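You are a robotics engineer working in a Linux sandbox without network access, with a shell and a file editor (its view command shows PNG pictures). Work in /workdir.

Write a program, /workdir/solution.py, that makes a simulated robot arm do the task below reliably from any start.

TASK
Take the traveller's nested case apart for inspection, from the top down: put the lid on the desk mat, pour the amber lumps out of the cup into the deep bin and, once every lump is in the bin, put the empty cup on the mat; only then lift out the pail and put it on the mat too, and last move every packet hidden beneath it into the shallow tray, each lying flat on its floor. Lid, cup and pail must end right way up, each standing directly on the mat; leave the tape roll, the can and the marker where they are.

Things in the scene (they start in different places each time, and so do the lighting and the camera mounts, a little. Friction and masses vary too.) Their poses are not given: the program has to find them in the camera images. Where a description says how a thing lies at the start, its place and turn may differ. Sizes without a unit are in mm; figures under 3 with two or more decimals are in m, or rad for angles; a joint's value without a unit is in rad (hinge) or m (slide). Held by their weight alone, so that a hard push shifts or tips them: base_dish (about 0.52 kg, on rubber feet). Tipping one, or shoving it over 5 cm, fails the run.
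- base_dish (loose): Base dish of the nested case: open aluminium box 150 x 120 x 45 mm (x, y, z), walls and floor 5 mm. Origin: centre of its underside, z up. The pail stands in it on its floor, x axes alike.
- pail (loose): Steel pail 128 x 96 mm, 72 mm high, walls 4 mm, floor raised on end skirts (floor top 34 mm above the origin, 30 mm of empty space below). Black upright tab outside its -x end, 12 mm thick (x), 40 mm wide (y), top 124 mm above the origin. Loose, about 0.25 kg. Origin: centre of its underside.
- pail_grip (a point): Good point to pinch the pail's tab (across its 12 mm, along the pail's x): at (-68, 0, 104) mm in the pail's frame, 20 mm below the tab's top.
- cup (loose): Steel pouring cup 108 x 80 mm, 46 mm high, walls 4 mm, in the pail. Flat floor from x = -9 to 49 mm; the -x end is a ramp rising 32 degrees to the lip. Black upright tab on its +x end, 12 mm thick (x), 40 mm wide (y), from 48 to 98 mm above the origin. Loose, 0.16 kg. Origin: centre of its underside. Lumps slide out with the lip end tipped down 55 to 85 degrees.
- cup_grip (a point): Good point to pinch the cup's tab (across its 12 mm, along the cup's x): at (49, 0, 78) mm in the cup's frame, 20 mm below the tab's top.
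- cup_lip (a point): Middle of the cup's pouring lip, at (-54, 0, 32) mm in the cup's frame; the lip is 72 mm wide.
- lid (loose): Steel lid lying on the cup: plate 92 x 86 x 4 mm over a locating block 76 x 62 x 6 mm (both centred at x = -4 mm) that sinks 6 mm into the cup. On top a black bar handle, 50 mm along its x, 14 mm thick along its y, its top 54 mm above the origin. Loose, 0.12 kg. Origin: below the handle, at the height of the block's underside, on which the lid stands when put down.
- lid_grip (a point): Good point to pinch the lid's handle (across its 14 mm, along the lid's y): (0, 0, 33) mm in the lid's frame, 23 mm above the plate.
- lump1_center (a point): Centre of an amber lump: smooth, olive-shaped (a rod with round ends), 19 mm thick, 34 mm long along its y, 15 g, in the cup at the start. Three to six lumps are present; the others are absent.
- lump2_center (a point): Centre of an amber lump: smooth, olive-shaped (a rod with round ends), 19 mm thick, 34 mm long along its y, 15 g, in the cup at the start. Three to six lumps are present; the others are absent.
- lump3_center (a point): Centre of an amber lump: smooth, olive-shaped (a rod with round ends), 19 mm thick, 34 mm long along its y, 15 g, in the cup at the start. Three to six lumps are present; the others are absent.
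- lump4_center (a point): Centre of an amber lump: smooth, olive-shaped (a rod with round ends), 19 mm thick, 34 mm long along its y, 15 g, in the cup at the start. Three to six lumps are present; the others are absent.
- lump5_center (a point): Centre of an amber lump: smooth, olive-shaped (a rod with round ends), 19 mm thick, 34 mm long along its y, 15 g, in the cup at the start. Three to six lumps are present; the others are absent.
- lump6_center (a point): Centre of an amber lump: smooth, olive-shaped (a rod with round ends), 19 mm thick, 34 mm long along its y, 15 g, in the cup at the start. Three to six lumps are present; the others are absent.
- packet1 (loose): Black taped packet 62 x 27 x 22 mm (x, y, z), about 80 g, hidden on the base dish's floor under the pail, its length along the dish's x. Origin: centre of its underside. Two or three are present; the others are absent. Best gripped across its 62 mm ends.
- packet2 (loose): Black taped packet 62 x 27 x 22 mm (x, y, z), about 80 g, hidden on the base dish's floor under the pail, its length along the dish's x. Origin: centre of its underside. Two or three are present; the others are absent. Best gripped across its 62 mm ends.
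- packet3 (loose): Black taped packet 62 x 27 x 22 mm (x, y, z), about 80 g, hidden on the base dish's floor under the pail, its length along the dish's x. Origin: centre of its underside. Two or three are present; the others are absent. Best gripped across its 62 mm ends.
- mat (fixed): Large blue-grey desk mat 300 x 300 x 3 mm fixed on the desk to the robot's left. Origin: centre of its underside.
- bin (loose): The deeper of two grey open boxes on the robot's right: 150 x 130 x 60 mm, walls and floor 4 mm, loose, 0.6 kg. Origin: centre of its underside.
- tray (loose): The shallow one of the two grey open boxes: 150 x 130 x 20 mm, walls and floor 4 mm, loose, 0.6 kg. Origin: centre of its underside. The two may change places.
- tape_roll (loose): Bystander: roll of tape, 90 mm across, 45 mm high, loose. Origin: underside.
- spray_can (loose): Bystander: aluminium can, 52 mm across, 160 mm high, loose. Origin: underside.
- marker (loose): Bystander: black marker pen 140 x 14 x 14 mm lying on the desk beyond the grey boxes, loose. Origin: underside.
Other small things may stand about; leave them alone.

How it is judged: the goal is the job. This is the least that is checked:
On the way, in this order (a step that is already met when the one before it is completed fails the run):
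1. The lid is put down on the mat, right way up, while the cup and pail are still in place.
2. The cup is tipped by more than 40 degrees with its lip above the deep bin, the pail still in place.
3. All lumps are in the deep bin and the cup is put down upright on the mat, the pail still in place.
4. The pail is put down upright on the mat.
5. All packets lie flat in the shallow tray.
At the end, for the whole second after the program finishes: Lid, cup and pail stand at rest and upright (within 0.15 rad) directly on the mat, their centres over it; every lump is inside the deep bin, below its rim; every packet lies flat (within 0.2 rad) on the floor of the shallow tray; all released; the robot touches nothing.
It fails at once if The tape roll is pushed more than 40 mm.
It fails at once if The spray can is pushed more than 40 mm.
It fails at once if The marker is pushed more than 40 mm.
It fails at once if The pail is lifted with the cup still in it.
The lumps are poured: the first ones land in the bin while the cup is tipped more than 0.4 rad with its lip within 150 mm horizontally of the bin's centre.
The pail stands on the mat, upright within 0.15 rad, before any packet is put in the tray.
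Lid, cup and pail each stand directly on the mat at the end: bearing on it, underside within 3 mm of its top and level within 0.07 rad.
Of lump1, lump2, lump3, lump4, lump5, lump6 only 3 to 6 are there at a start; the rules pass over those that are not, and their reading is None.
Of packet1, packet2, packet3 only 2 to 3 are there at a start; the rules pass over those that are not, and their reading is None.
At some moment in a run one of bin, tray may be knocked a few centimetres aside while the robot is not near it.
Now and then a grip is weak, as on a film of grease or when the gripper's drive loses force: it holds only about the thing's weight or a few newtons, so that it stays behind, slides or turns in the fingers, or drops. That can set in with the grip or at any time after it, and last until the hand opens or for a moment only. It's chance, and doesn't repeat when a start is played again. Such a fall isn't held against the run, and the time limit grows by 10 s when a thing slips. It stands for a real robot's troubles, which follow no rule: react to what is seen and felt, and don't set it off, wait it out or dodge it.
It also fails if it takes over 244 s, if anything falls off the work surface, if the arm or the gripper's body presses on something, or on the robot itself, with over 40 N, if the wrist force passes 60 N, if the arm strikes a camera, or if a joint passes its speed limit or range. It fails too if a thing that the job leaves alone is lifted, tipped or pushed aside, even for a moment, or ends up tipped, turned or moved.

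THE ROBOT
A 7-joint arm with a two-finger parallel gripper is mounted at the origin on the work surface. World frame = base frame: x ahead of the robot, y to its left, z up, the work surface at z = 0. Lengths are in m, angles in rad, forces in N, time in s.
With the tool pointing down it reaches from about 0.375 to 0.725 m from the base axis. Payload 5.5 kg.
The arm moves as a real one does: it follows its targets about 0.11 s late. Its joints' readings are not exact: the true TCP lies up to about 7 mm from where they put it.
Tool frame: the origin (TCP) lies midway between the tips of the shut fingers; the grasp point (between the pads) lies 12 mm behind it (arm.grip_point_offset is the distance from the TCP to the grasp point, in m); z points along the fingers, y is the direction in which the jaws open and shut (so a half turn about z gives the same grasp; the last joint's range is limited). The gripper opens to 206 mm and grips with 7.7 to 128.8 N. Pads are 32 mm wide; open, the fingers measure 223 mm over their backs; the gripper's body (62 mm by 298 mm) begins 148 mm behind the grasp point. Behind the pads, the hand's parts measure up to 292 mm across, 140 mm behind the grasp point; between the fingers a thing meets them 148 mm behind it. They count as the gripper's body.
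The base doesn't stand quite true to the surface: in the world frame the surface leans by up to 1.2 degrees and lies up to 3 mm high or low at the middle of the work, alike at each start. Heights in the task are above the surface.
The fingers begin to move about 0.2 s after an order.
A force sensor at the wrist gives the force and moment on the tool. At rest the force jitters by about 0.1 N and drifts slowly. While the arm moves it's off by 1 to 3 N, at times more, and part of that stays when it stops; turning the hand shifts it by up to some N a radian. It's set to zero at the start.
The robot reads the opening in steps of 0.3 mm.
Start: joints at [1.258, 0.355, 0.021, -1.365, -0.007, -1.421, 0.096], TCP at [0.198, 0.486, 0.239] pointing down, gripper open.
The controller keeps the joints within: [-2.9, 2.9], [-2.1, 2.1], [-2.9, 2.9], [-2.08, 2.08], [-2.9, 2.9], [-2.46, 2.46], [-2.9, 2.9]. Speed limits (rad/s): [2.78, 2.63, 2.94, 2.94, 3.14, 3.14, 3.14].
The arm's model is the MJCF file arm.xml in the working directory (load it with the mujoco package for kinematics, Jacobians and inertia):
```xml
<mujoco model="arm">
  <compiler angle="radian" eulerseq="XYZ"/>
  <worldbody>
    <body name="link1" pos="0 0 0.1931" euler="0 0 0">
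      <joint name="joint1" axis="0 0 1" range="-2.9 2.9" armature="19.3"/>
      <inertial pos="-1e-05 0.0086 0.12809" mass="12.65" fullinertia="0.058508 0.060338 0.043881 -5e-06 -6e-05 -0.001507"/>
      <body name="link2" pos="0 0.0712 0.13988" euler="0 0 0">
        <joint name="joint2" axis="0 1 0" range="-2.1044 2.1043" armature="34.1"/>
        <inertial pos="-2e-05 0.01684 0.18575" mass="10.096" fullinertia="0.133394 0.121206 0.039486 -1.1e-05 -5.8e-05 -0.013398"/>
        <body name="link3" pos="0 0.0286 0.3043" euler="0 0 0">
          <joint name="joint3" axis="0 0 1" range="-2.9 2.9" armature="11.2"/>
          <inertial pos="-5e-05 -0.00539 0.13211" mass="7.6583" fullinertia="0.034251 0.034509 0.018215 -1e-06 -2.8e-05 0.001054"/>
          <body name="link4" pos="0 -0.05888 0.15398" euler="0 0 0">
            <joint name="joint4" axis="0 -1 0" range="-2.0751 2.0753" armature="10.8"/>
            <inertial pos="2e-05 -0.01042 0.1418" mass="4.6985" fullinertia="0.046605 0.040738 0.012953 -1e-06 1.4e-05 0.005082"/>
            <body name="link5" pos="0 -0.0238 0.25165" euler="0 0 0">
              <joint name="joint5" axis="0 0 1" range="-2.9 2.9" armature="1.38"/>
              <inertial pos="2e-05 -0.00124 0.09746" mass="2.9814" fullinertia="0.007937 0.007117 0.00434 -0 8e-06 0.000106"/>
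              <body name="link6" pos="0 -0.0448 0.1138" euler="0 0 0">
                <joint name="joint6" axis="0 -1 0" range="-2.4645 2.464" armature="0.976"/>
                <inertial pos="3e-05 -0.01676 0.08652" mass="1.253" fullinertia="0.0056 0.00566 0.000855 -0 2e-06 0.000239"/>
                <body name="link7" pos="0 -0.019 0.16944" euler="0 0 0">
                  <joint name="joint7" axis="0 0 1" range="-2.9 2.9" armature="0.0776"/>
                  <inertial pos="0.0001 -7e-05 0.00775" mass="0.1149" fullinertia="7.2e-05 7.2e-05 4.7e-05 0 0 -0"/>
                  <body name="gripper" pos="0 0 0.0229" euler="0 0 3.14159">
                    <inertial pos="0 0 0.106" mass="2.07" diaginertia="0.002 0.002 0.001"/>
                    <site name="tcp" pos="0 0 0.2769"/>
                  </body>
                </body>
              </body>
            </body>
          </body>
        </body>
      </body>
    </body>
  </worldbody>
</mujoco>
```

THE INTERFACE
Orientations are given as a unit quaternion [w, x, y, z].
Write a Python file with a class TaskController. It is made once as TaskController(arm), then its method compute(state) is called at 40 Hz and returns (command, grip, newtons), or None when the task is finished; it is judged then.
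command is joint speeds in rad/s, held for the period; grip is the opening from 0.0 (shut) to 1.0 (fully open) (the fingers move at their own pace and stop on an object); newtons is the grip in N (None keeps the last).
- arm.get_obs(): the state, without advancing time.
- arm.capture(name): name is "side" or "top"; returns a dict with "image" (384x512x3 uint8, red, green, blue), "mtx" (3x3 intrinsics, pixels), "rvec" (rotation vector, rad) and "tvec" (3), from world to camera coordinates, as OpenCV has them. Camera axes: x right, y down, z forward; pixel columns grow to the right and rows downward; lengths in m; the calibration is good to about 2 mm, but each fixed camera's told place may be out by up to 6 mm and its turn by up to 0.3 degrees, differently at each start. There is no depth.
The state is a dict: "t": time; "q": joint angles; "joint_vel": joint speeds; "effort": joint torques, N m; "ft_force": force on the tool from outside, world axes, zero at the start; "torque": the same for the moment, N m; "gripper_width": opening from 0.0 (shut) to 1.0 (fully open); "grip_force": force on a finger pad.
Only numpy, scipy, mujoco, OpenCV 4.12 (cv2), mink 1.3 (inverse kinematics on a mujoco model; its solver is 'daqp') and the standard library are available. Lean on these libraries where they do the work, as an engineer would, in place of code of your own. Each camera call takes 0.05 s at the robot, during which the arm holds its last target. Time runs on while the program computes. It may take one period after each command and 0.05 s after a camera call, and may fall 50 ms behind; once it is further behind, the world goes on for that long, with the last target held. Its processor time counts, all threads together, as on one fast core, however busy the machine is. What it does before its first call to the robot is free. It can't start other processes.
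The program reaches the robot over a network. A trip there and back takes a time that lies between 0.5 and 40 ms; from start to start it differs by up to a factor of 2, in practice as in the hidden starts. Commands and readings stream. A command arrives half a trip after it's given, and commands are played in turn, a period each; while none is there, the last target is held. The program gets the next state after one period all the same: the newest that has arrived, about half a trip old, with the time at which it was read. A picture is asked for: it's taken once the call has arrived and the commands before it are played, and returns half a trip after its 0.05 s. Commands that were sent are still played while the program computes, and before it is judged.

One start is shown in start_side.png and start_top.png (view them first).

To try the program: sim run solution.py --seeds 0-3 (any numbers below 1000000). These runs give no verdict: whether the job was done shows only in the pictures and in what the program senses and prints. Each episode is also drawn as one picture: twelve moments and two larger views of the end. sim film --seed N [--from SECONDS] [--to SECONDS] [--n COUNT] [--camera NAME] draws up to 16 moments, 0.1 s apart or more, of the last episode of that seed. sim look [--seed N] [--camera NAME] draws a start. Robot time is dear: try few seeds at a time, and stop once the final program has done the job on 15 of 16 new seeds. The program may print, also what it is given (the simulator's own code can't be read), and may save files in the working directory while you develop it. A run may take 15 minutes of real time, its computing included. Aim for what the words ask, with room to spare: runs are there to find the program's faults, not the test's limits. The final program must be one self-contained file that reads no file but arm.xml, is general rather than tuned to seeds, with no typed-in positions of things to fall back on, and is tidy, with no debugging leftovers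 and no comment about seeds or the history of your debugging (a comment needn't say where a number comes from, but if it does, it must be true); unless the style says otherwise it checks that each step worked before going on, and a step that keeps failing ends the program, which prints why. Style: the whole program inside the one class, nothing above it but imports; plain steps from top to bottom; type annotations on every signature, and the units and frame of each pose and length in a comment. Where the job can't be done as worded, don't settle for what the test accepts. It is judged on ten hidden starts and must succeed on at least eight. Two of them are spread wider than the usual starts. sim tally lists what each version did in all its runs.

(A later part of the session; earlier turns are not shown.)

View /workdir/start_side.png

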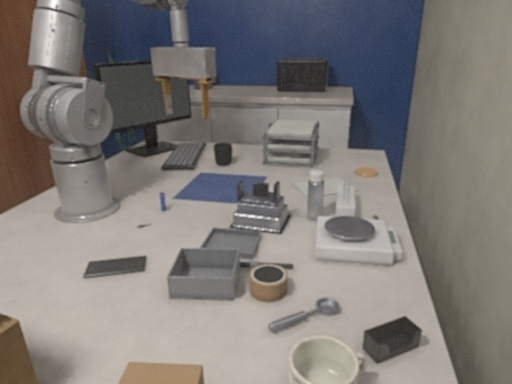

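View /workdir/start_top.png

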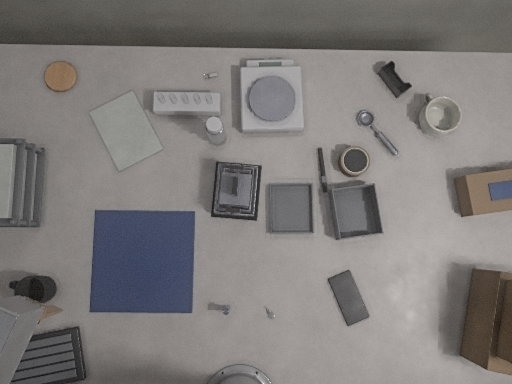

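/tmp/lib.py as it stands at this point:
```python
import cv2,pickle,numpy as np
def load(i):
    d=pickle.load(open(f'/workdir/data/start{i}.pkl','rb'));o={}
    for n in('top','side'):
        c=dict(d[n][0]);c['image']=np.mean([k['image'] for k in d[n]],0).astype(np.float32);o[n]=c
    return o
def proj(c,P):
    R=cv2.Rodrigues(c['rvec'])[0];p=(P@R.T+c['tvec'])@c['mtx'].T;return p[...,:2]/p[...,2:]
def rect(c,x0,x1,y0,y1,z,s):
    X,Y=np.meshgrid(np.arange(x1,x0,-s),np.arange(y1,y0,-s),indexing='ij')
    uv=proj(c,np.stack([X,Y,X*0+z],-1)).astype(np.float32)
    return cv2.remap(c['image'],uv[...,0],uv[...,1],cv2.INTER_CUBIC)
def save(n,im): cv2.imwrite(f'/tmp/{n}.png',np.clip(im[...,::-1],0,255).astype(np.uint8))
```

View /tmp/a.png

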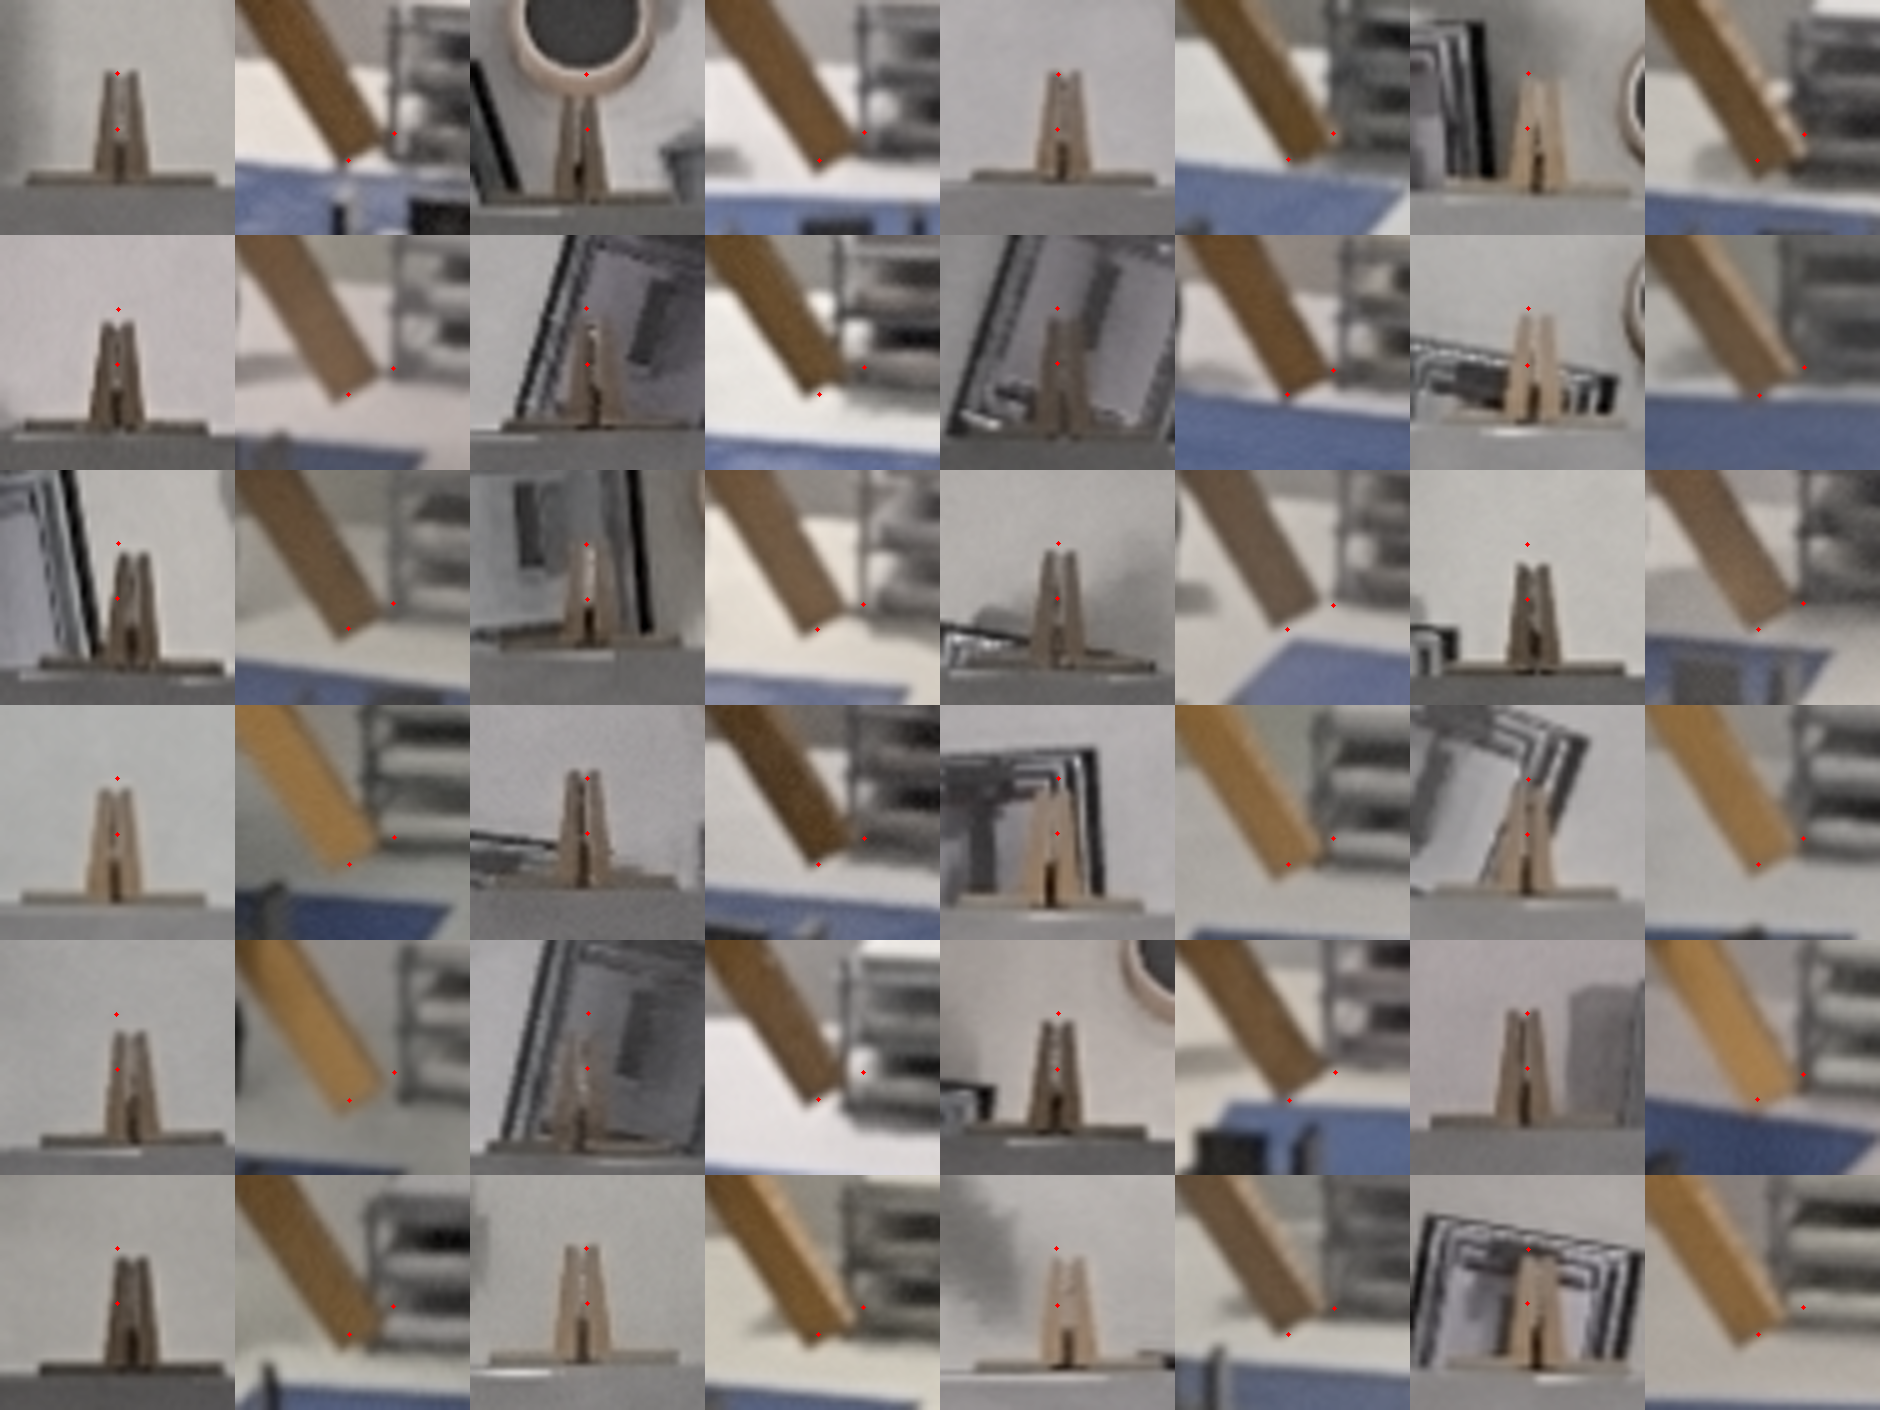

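```bash
mkdir -p /workdir/dev; cd /workdir/dev; cat > see.py <<'E'
    # ------------------------------------------------------------------ shapes
    # A shape is (edges, solids) in the thing's own frame, m. An edge sample is a row
    # [point, tangent, signed]; signed edges are darker on their left. A solid is [low, high].

    @staticmethod
    def outline(corners: Any, signed: bool = False, closed: bool = True, pitch: float = 0.008) -> np.ndarray:
        """Edge samples, `pitch` m apart, along a polygon whose corners are in mm."""
        corners = np.array(corners) / 1000
        rows = []
        for a, b in list(zip(corners, np.roll(corners, -1, 0)))[:None if closed else -1]:
            length = np.linalg.norm(b - a)
            count = round(length / pitch)
            rows += [[*(a + (b - a) * (k + 0.5) / count), *(b - a) / length, signed] for k in range(count)]
        return np.array(rows).reshape(-1, 7)

    def rectangle(self, size: tuple, z: float, x: float = 0, signed: bool = False,
                  pitch: float = 0.008) -> np.ndarray:
        """Edge samples of a level rectangle centred at (x, 0, z); size, x and z in mm, pitch in m."""
        corners = [(x + i * size[0] / 2, j * size[1] / 2, z) for i, j in self.CORNERS]
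        return self.outline(corners, signed, pitch=pitch)

    def block(self, size: tuple, bottom: float, top: float, x: float = 0) -> tuple:
        """Shape of a block of footprint `size`, centred at x; all in mm."""
        a, b = size[0] / 2, size[1] / 2
        edges = [self.rectangle(size, z, x) for z in (bottom, top)]
        edges += [self.outline([(x + i * a, j * b, bottom), (x + i * a, j * b, top)], closed=False)
                  for i, j in self.CORNERS]
        return np.vstack(edges), np.array([[(x - a, -b, bottom), (x + a, b, top)]]) / 1000

    def open_box(self, size: tuple, top: float, wall: float, floor: float) -> tuple:
        """Shape of an open box with the top of its floor at `floor`; all in mm."""
        a, b = size[0] / 2, size[1] / 2
        inner = self.rectangle((size[0] - 2 * wall, size[1] - 2 * wall), floor)
        solids = [[(-a, -b, 0), (a, b, floor)], [(-a, -b, 0), (wall - a, b, top)], [(a - wall, -b, 0), (a, b, top)],
                  [(-a, -b, 0), (a, wall - b, top)], [(-a, b - wall, 0), (a, b, top)]]
        return np.vstack([self.block(size, 0, top)[0], inner]), np.array(solids) / 1000

    @staticmethod
    def join(shapes: list, heights: Any = None) -> tuple:
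        """One shape made of several, each raised by its height (m)."""
        lifts = np.zeros(len(shapes)) if heights is None else heights
        return (np.vstack([edges + [0, 0, z, 0, 0, 0, 0] for (edges, _), z in zip(shapes, lifts)]),
                np.vstack([solids + [0, 0, z] for (_, solids), z in zip(shapes, lifts)]))

    def build_shapes(self) -> dict:
        """The shapes of all things that are looked for (sizes in mm)."""
        rubber = self.rectangle((170, 140), 1, signed=True, pitch=0.004), np.zeros((0, 2, 3))
        shapes = {
            'dish': self.join([rubber, self.open_box((150, 120), 45, 5, 5)]),
            'pail': self.join([self.open_box((128, 96), 72, 4, 34), self.block((12, 40), 72, 124, -68)]),
            'cup': self.join([self.open_box((108, 80), 46, 4, 4), self.block((12, 40), 48, 98, 49)]),
            'lid': self.join([self.block((92, 86), 6, 10, -4), self.block((50, 14), 10, 54)]),
            'bin': self.open_box((150, 130), 60, 4, 4),
            'tray': self.open_box((150, 130), 20, 4, 4),
        }
        shapes['case'] = self.join([shapes[name] for name in self.NEST], list(self.NEST.values()))
        return shapes

    # ------------------------------------------------------------------ seeing
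    # A thing's pose is [x, y, z, yaw] of its origin in the world frame (m, rad).

    @staticmethod
    def to_world(poses: np.ndarray, points: Any) -> np.ndarray:
        """World points (..., N, 3) of `points` (N, 3; m, thing's frame) for poses (..., 4)."""
        x, y, z, yaw = (poses[..., k, None] for k in range(4))
        u, v, w = np.asarray(points, poses.dtype).reshape(-1, 3).T
        cos, sin = np.cos(yaw), np.sin(yaw)
        return np.stack([x + cos * u - sin * v, y + sin * u + cos * v, z + w], -1)

    def to_local(self, pose: np.ndarray, points: Any) -> np.ndarray:
        """Points (N, 3; m, world) in the frame of a thing."""
        return self.to_world(np.array([0, 0, 0, -pose[3]]), np.asarray(points) - pose[:3])

    @staticmethod
    def grid(*axes: Any) -> np.ndarray:
        """Every combination of the axes' values, one per row."""
        return np.stack(np.meshgrid(*axes, indexing='ij'), -1).reshape(-1, len(axes))

    def view(self, camera: str) -> SimpleNamespace:
        """Take a picture; its projection matrix includes the hand-eye correction."""
        shot = self.arm.capture(camera)
        turn = cv2.Rodrigues(np.asarray(shot['rvec'], float))[0]
        shift = np.ravel(shot['tvec']) + turn @ self.camera_shift[camera]
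        image = shot['image'].astype(np.float32)
        return SimpleNamespace(
            name=camera, image=image, turn=turn, eye=-turn.T @ shift, slopes={},
            matrix=(shot['mtx'] @ np.column_stack([turn, shift])).astype(np.float32),
            grey=np.log(image.mean(2) + 15), arm=self.arm_spheres(self.state['q']),
            warmth=(image[..., 0] - image[..., 2]) / (image[..., 0] + image[..., 2] + 20))

    @staticmethod
    def project(view: SimpleNamespace, points: np.ndarray) -> np.ndarray:
        """Pixels (..., 2) of world points (..., 3; m)."""
        rays = points.reshape(-1, 3).astype(np.float32) @ view.matrix[:, :3].T + view.matrix[:, 3]
        return (rays[:, :2] / rays[:, 2:]).reshape(*points.shape[:-1], 2)

    def sample(self, view: SimpleNamespace, layer: np.ndarray, points: np.ndarray) -> np.ndarray:
        """Values of an image layer at world points (M, N, 3; m)."""
        return cv2.remap(layer, self.project(view, points), None, cv2.INTER_LINEAR)

    @staticmethod
    def behind_arm(view: SimpleNamespace, points: np.ndarray) -> np.ndarray:
        """Which world points (N, 3; m) the arm hides in this view."""
        rays, centres = points - view.eye, view.arm[:, :3] - view.eye
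        depth = np.linalg.norm(rays, axis=1, keepdims=True)
        along = (rays / depth) @ centres.T
        return (((centres ** 2).sum(1) - along ** 2 < view.arm[:, 3] ** 2) & (along < depth)).any(1)

    def visible(self, view: SimpleNamespace, shape: tuple, pose: np.ndarray) -> np.ndarray:
        """The edge samples of a posed shape that neither the shape itself nor the arm hides."""
        edges, solids = shape
        points = edges[:, None, :3]
        rays = self.to_local(pose, view.eye) - points
        low, high = (solids[:, 0] + 2e-4 - points) / rays, (solids[:, 1] - 2e-4 - points) / rays
        enter, leave = np.minimum(low, high).max(2), np.maximum(low, high).min(2)
        hidden = (leave > np.maximum(enter, 0)).any(1)
        return edges[~hidden & ~self.behind_arm(view, self.to_world(pose, edges[:, :3]))]

    def edge_match(self, view: SimpleNamespace, edges: np.ndarray, poses: np.ndarray, blur: float,
                   layer: str = 'grey') -> np.ndarray:
        """For each pose, the summed support (-1 to 1 a sample) that the picture gives the edges."""
        if (layer, blur) not in view.slopes:
            smooth = cv2.GaussianBlur(getattr(view, layer), (0, 0), blur)
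            view.slopes[layer, blur] = np.dstack(np.gradient(smooth)[::-1]) * (blur + 0.5) / self.CONTRAST[layer]
        support = np.zeros(len(poses))
        for k in range(0, len(poses) if len(edges) else 0, 4000):
            some = poses[k:k + 4000].astype(np.float32)
            points = self.to_world(some, edges[:, :3])
            step = self.project(view, self.to_world(some, edges[:, :3] + 0.004 * edges[:, 3:6]))
            step -= self.project(view, points)
            slope = self.sample(view, view.slopes[layer, blur], points)
            length = np.hypot(step[..., 0], step[..., 1]) + 0.05
            across = (slope[..., 1] * step[..., 0] - slope[..., 0] * step[..., 1]) / length
            along = (slope[..., 0] * step[..., 0] + slope[..., 1] * step[..., 1]) / length
            across = np.where(edges[:, 6] > 0, across, np.abs(across)) - np.abs(along)
            support[k:k + 4000] = (across / (1 + np.abs(across))).sum(1)
        return support

    def refine(self, views: list, shape: tuple, pose: np.ndarray, free: tuple = (1, 1, 0, 1)) -> tuple:
        """Climb to the best nearby pose of a shape, varying the `free` coordinates; gives (pose, score)."""
        moves = self.grid(*[(-1, 0, 1) if f else (0,) for f in free]) * [1, 1, 1, 12]
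        parts = [(view, self.visible(view, shape, pose)) for view in views]
        for step, blur in ((0.004, 1.4), (0.0015, 0.7), (0.0005, 0.7)):
            for _ in range(5):
                poses = pose + step * moves
                scores = sum(self.edge_match(view, edges, poses, blur) for view, edges in parts)
                pose = poses[scores.argmax()]
                if not moves[scores.argmax()].any():
                    break
        return pose, scores.max() / max(sum(len(edges) for _, edges in parts), 40)

    @staticmethod
    def peaks(poses: np.ndarray, scores: np.ndarray, count: int, apart: float = 0.02) -> list:
        """The best poses, no two within `apart` m and 0.3 rad of each other."""
        found = []
        while len(found) < count and len(poses):
            found.append(poses[scores.argmax()])
            keep = np.abs((poses - found[-1]) / [apart, apart, apart, 0.3]).max(1) > 1
            poses, scores = poses[keep], scores[keep]
        return found

    def desk_poses(self, yaws: Any, step: float, left: float, right: float) -> np.ndarray:
        """Poses `step` m apart on the desk in front of the robot, between two world y values (m)."""
        poses = self.grid(np.arange(0.2, 0.9, step), np.arange(right, left, step), [0.0], yaws)
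        reach = np.hypot(poses[:, 0], poses[:, 1])
        return poses[(reach > 0.35) & (reach < 0.88)]

    def calibrate_view(self, view: SimpleNamespace, hand: np.ndarray) -> float:
        """Shift a camera so that it sees the shut, brass-coloured fingers where the joints put them."""
        if view.name == 'top':  # the fingers' upper flanks; mm, tool frame
            corners = [(14, 13, -100), (14, 8.5, 0), (14, -8.5, 0), (14, -13, -100)]
        else:  # the outline of the fingers from behind the nearer one
            corners = [(-14, 13, -100), (-14, 8.5, 0), (14, 8.5, 0), (14, -8.5, 0), (14, -13, -100)]
        corners = np.array(corners) @ self.rotation(hand).T
        edges = self.outline(corners, signed=True, closed=False, pitch=0.003)
        tip = edges[np.linalg.norm(edges[:, :3], axis=1) < 0.018]
        edges = np.vstack([edges, tip, tip])
        shifts = self.grid(*[np.arange(-0.02, 0.0201, 0.0005)] * 2) @ view.turn[:2]
        poses = np.column_stack([hand[:3] + shifts, np.zeros(len(shifts))])
        scores = self.edge_match(view, edges, poses, 0.8, 'warmth')
        scores += 0.5 * self.edge_match(view, edges * [1, 1, 1, 1, 1, 1, 0], poses, 0.7)
        self.camera_shift[view.name] += shifts[scores.argmax()]
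        return scores.max() / len(edges)

    def find_case(self, views: list) -> tuple:
        """Pose and score of the closed case, first found by the outline of its black rubber base."""
        poses = self.desk_poses(np.arange(-1.57, 1.57, 0.12), 0.01, 0.35, -0.35)
        scores = self.edge_match(views[0], self.rectangle((170, 140), 1, signed=True, pitch=0.024), poses, 1.4)
        starts = [pose + [0, 0, 0, turn] for pose in self.peaks(poses, scores, 3) for turn in (0, np.pi)]
        return max((self.refine(views, self.shapes['case'], pose, (1, 1, 1, 1)) for pose in starts),
                   key=lambda fit: fit[1])

    def find_box(self, views: list, name: str, poses: np.ndarray) -> tuple:
        """Pose and score of the bin or the tray, first found by its rim among the given poses."""
        rim = self.rectangle((148, 128), self.BODY[name][3] * 1000, pitch=0.024)
        scores = sum(self.edge_match(view, rim, poses, 1.4) for view in views)
        return max((self.refine(views, self.shapes[name], pose) for pose in self.peaks(poses, scores, 6)),
                   key=lambda fit: fit[1])

    def find_can(self, views: list) -> tuple:
        """Pose and score of the can, from its round cap seen from above and its flanks seen from the side."""
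        poses = self.desk_poses([0.0], 0.004, 0.5, -0.5)
        turns = np.linspace(0, -2 * np.pi, 16, endpoint=False)
        cap = self.outline([(22 * np.cos(a), 22 * np.sin(a), 160) for a in turns])
        flanks = np.vstack([self.outline([(x, 0, 10), (x, 0, 130)], closed=False) for x in (-26, 26)])
        scores = (self.edge_match(views[0], cap, poses, 0.7) / len(cap)
                  + self.edge_match(views[1], flanks, poses, 0.7) / len(flanks))
        return poses[scores.argmax()], scores.max()
E
cat > head0.py <<'E'
from types import SimpleNamespace
from typing import Any
import cv2, numpy as np
from scipy.spatial.transform import Rotation
class TaskController:
    CORNERS = ((1, 1), (-1, 1), (-1, -1), (1, -1))
    NEST = {'dish': 0.0, 'pail': 0.005, 'cup': 0.039, 'lid': 0.079}
    CONTRAST={'grey':.1,'warmth':.05}
    BODY={'bin':(0,.075,.065,.06),'tray':(0,.075,.065,.02)}
    def __init__(self,arm):
        self.arm=arm;self.shapes=self.build_shapes();self.camera_shift={k:np.zeros(3) for k in('top','side')};self.state={'q':0}
    def arm_spheres(self,q): return np.array([[0,0,0,.01]])
    def rotation(self,h): return (Rotation.from_euler('z',h[3]-np.pi/2)*Rotation.from_euler('YXY',[np.pi,h[4],h[5]])).as_matrix()
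E
cat > t1.py <<'E'
import pickle,time,sys
sys.path.insert(0,'/tmp');from lib import save
exec(open('head0.py').read()+open('see.py').read())
np.set_printoptions(suppress=True,linewidth=200,precision=3)
cv2.setNumThreads(1)
class A:
    def capture(s,n): return s.p[n]
def draw(c,v,items,box,k=3):
    x,y,w,h=box;im=cv2.resize(v.image[y:y+h,x:x+w],None,fx=k,fy=k,interpolation=cv2.INTER_CUBIC)
    for P in items:
        for u in c.project(v,P): cv2.circle(im,tuple(((u-[x,y]+.5)*k).astype(int)),0,(255,0,0),-1)
    return im
o=[];oc=[]
for i in range(24):
    ps=pickle.load(open(f'../data/cal{i}.pkl','rb'));a=A();c=TaskController(a);a.p=ps[1]
    h=np.r_[ps[1]['pose'][0],-np.pi/2,0,.6];t=time.time()
    sc=[c.calibrate_view(c.view(n),h) for n in('top','side')]
    for n in('top','side'):
        v=c.view(n);u=c.project(v,h[:3]+c.rotation(h)@[0,0,-.02]).astype(int)
        oc.append(draw(c,v,[h[:3]+np.array([(a_*.014,b*(.0085+d*.045),-d) for a_ in(-1,1) for b in(-1,1) for d in(0,.03,.06,.09)])@c.rotation(h).T],(u[0]-23,u[1]-23,47,47),5))
    a.p=ps[0];V=[c.view(n) for n in('top','side')]
    case,s=c.find_case(V);fl=c.refine(V,c.shapes['case'],case+[0,0,0,np.pi],(1,1,1,1))[1]
    P=c.desk_poses(np.arange(-1.57,1.57,.12),.01,.05,-.7);r={'case':case};ss=[s,fl]
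    for n in('bin','tray'):
        p,s=c.find_box(V,n,P);r[n],s=c.refine(V,c.shapes[n],p,(1,1,1,1));ss.append(s)
    can,s=c.find_can(V)
    print(i,np.array(sc).round(2),(c.camera_shift['top']*1e3).round(0),(c.camera_shift['side']*1e3).round(0),*r.values(),can[:2],np.array(ss+[s]).round(2),round(time.time()-t,1))
    o.append(np.hstack([draw(c,v,[c.to_world(p,c.visible(v,c.shapes[n],p)[:,:3]) for n,p in r.items()]+[c.to_world(can,[[0,0,z] for z in np.arange(0,.161,.01)])],b,2) for v,b in zip(V,[(190,100,250,190),(110,150,230,190)])]))
for k in range(3): save(f'p{k}',np.vstack([np.hstack(o[k*8+j*2:k*8+j*2+2]) for j in range(4)]))
save('a',np.vstack([np.hstack(oc[k*8:k*8+8]) for k in range(6)]))
E
OMP_NUM_THREADS=1 python t1.py
```

View /tmp/a.png

```text
0 [0.22 0.22] [-1. 20. -0.] [18. 10. 12.] [ 0.658  0.098 -0.005  0.02 ] [ 0.55  -0.231 -0.003 -0.076] [ 0.493 -0.428 -0.002  0.206] [0.768 0.072] [0.3  0.26 0.34 0.38 0.58] 3.1
1 [0.25 0.3 ] [-10. -15.  -1.] [18. 10. 13.] [ 0.609  0.095 -0.011  0.314] [ 0.583 -0.135 -0.002  0.188] [ 0.574 -0.196  0.001  0.188] [ 0.708 -0.004] [0.25 0.21 0.27 0.28 0.64] 3.0
2 [0.16 0.19] [-2. 20. -1.] [17. 13. 19.] [ 0.5    0.02  -0.013 -0.256] [ 0.492 -0.471 -0.005 -0.124] [ 0.431 -0.181 -0.004 -0.172] [0.768 0.052] [0.37 0.34 0.37 0.44 0.57] 2.9
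3 [0.15 0.22] [-4. 18. -1.] [11. 10. 16.] [ 0.633  0.043 -0.014  0.11 ] [ 0.624  0.035 -0.017  0.122] [0.616 0.034 0.002 0.11 ] [0.764 0.048] [0.31 0.28 0.45 0.38 0.73] 3.3
4 [0.19 0.24] [ -8. -20.  -1.] [17. 12. 15.] [ 0.509  0.077 -0.021 -0.184] [ 0.513 -0.142 -0.007  0.422] [ 0.586 -0.329  0.007 -0.124] [ 0.804 -0.324] [0.31 0.29 0.27 0.27 0.49] 3.1
5 [0.27 0.2 ] [-4. 20. -1.] [14. 11. 18.] [ 0.662 -0.075 -0.011  2.862] [ 0.48  -0.389  0.002 -0.064] [ 0.479 -0.386  0.001 -0.07 ] [0.324 0.464] [0.28 0.29 0.37 0.4  0.66] 3.4
6 [0.2  0.21] [19. 20.  2.] [17. 12. 18.] [ 0.647 -0.089 -0.009 -0.304] [ 0.644 -0.094 -0.008 -0.304] [ 0.656 -0.096 -0.007 -0.346] [0.308 0.496] [0.4  0.35 0.37 0.35 0.61] 3.2
7 [0.04 0.13] [-10. -20.  -2.] [10. 10. 18.] [ 0.585  0.006  0.02  -0.154] [ 0.587 -0.001  0.002 -0.16 ] [ 0.585  0.004 -0.004 -0.166] [ 0.812 -0.328] [0.29 0.26 0.32 0.38 0.58] 3.1
8 [0.19 0.23] [-9. 13. -2.] [14. 12. 19.] [0.65  0.049 0.005 0.188] [ 0.637  0.046 -0.003  0.194] [ 0.429 -0.497  0.001 -0.076] [0.764 0.092] [0.24 0.22 0.38 0.39 0.46] 3.2
9 [0.24 0.3 ] [ 19. -11.   3.] [16. 11. 15.] [ 0.657  0.013 -0.003  0.062] [0.651 0.012 0.005 0.056] [0.658 0.019 0.004 0.068] [0.748 0.124] [0.29 0.27 0.41 0.35 0.72] 3.2
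10 [0.11 0.23] [-2. 20. -0.] [16. 13. 19.] [ 0.538 -0.038 -0.008 -0.166] [ 0.506 -0.348  0.    -0.154] [ 0.383 -0.477  0.001 -0.262] [0.336 0.476] [0.31 0.29 0.27 0.39 0.47] 3.1
11 [0.26 0.17] [-17.  20.  -2.] [17. 13. 19.] [ 0.57   0.058 -0.008 -0.028] [ 0.469 -0.144  0.005  0.464] [ 0.459 -0.151 -0.003  0.458] [0.34  0.472] [0.33 0.3  0.29 0.37 0.58] 3.1
12 [0.18 0.12] [ -9. -20.  -1.] [18. 11. 15.] [ 0.544 -0.209  0.015 -0.046] [ 0.481 -0.439  0.002 -0.322] [ 0.485 -0.44   0.002 -0.34 ] [0.796 0.12 ] [0.12 0.12 0.25 0.29 0.55] 3.1
13 [0.15 0.19] [  1. -20.   0.] [18. 10. 14.] [ 0.562  0.053 -0.003 -0.136] [ 0.573 -0.151  0.002  0.056] [ 0.579 -0.152  0.001  0.044] [0.756 0.016] [0.24 0.21 0.31 0.28 0.7 ] 3.2
14 [0.25 0.15] [-13.  20.  -2.] [ 4.  9. 19.] [ 0.625 -0.011  0.001  0.086] [ 0.484 -0.282  0.     0.188] [ 0.433 -0.112 -0.007  0.182] [0.344 0.476] [0.28 0.24 0.33 0.37 0.54] 3.0
15 [0.15 0.17] [12. 14.  2.] [17. 12. 19.] [ 0.646  0.016 -0.015 -0.34 ] [ 0.643  0.012 -0.005 -0.352] [ 0.667  0.013 -0.006  1.202] [0.76  0.104] [0.34 0.3  0.34 0.32 0.87] 3.2
16 [0.18 0.21] [-13.  16.  -2.] [16. 12. 18.] [ 0.501 -0.019 -0.002 -0.046] [ 0.498 -0.02   0.003 -0.052] [ 0.466 -0.405 -0.011 -0.004] [0.756 0.048] [0.34 0.34 0.41 0.4  0.57] 3.4
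17 [0.2  0.21] [19. 20.  2.] [18. 10. 13.] [ 0.634 -0.067 -0.007 -0.196] [ 0.397 -0.152 -0.013  0.242] [ 0.485 -0.413 -0.009 -0.25 ] [0.732 0.052] [0.38 0.33 0.5  0.53 0.67] 3.5
18 [0.23 0.23] [-12.  19.  -1.] [18. 12. 18.] [ 0.572  0.047 -0.011 -0.076] [ 0.559  0.042  0.003 -0.076] [ 0.572  0.043 -0.009 -0.088] [0.264 0.492] [0.31 0.31 0.37 0.34 0.57] 3.5
19 [0.13 0.17] [ -2. -20.  -0.] [17. 12. 19.] [ 0.502  0.061  0.003 -0.214] [ 0.617 -0.1    0.003 -0.154] [ 0.481 -0.451 -0.002 -0.052] [ 0.812 -0.316] [0.28 0.26 0.25 0.32 0.48] 3.9
20 [0.21 0.17] [-9. 15. -2.] [19.  9. 11.] [ 0.495  0.09  -0.008  0.332] [ 0.547 -0.378 -0.004  0.188] [ 0.491 -0.133 -0.011  0.272] [0.416 0.096] [0.33 0.29 0.27 0.4  0.55] 3.6
21 [0.14 0.23] [ -3. -20.   0.] [14.  7.  7.] [ 0.493  0.085 -0.009 -0.28 ] [ 0.573 -0.235 -0.009  0.158] [ 0.557 -0.285  0.     0.23 ] [0.74  0.068] [0.31 0.27 0.28 0.27 0.6 ] 3.8
22 [0.08 0.19] [-10.  19.  -1.] [15. 10. 14.] [ 0.504  0.058 -0.003  0.122] [ 0.545 -0.168 -0.001 -0.076] [ 0.496  0.055 -0.008  0.122] [0.348 0.472] [0.33 0.32 0.3  0.41 0.57] 3.5
23 [0.16 0.18] [-19. -20.  -2.] [ 4.  9. 18.] [ 0.626  0.003  0.016 -0.154] [ 0.617  0.003  0.015 -0.148] [ 0.616 -0.001 -0.005 -0.16 ] [0.744 0.1  ] [0.28 0.26 0.41 0.33 0.61] 3.5
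```

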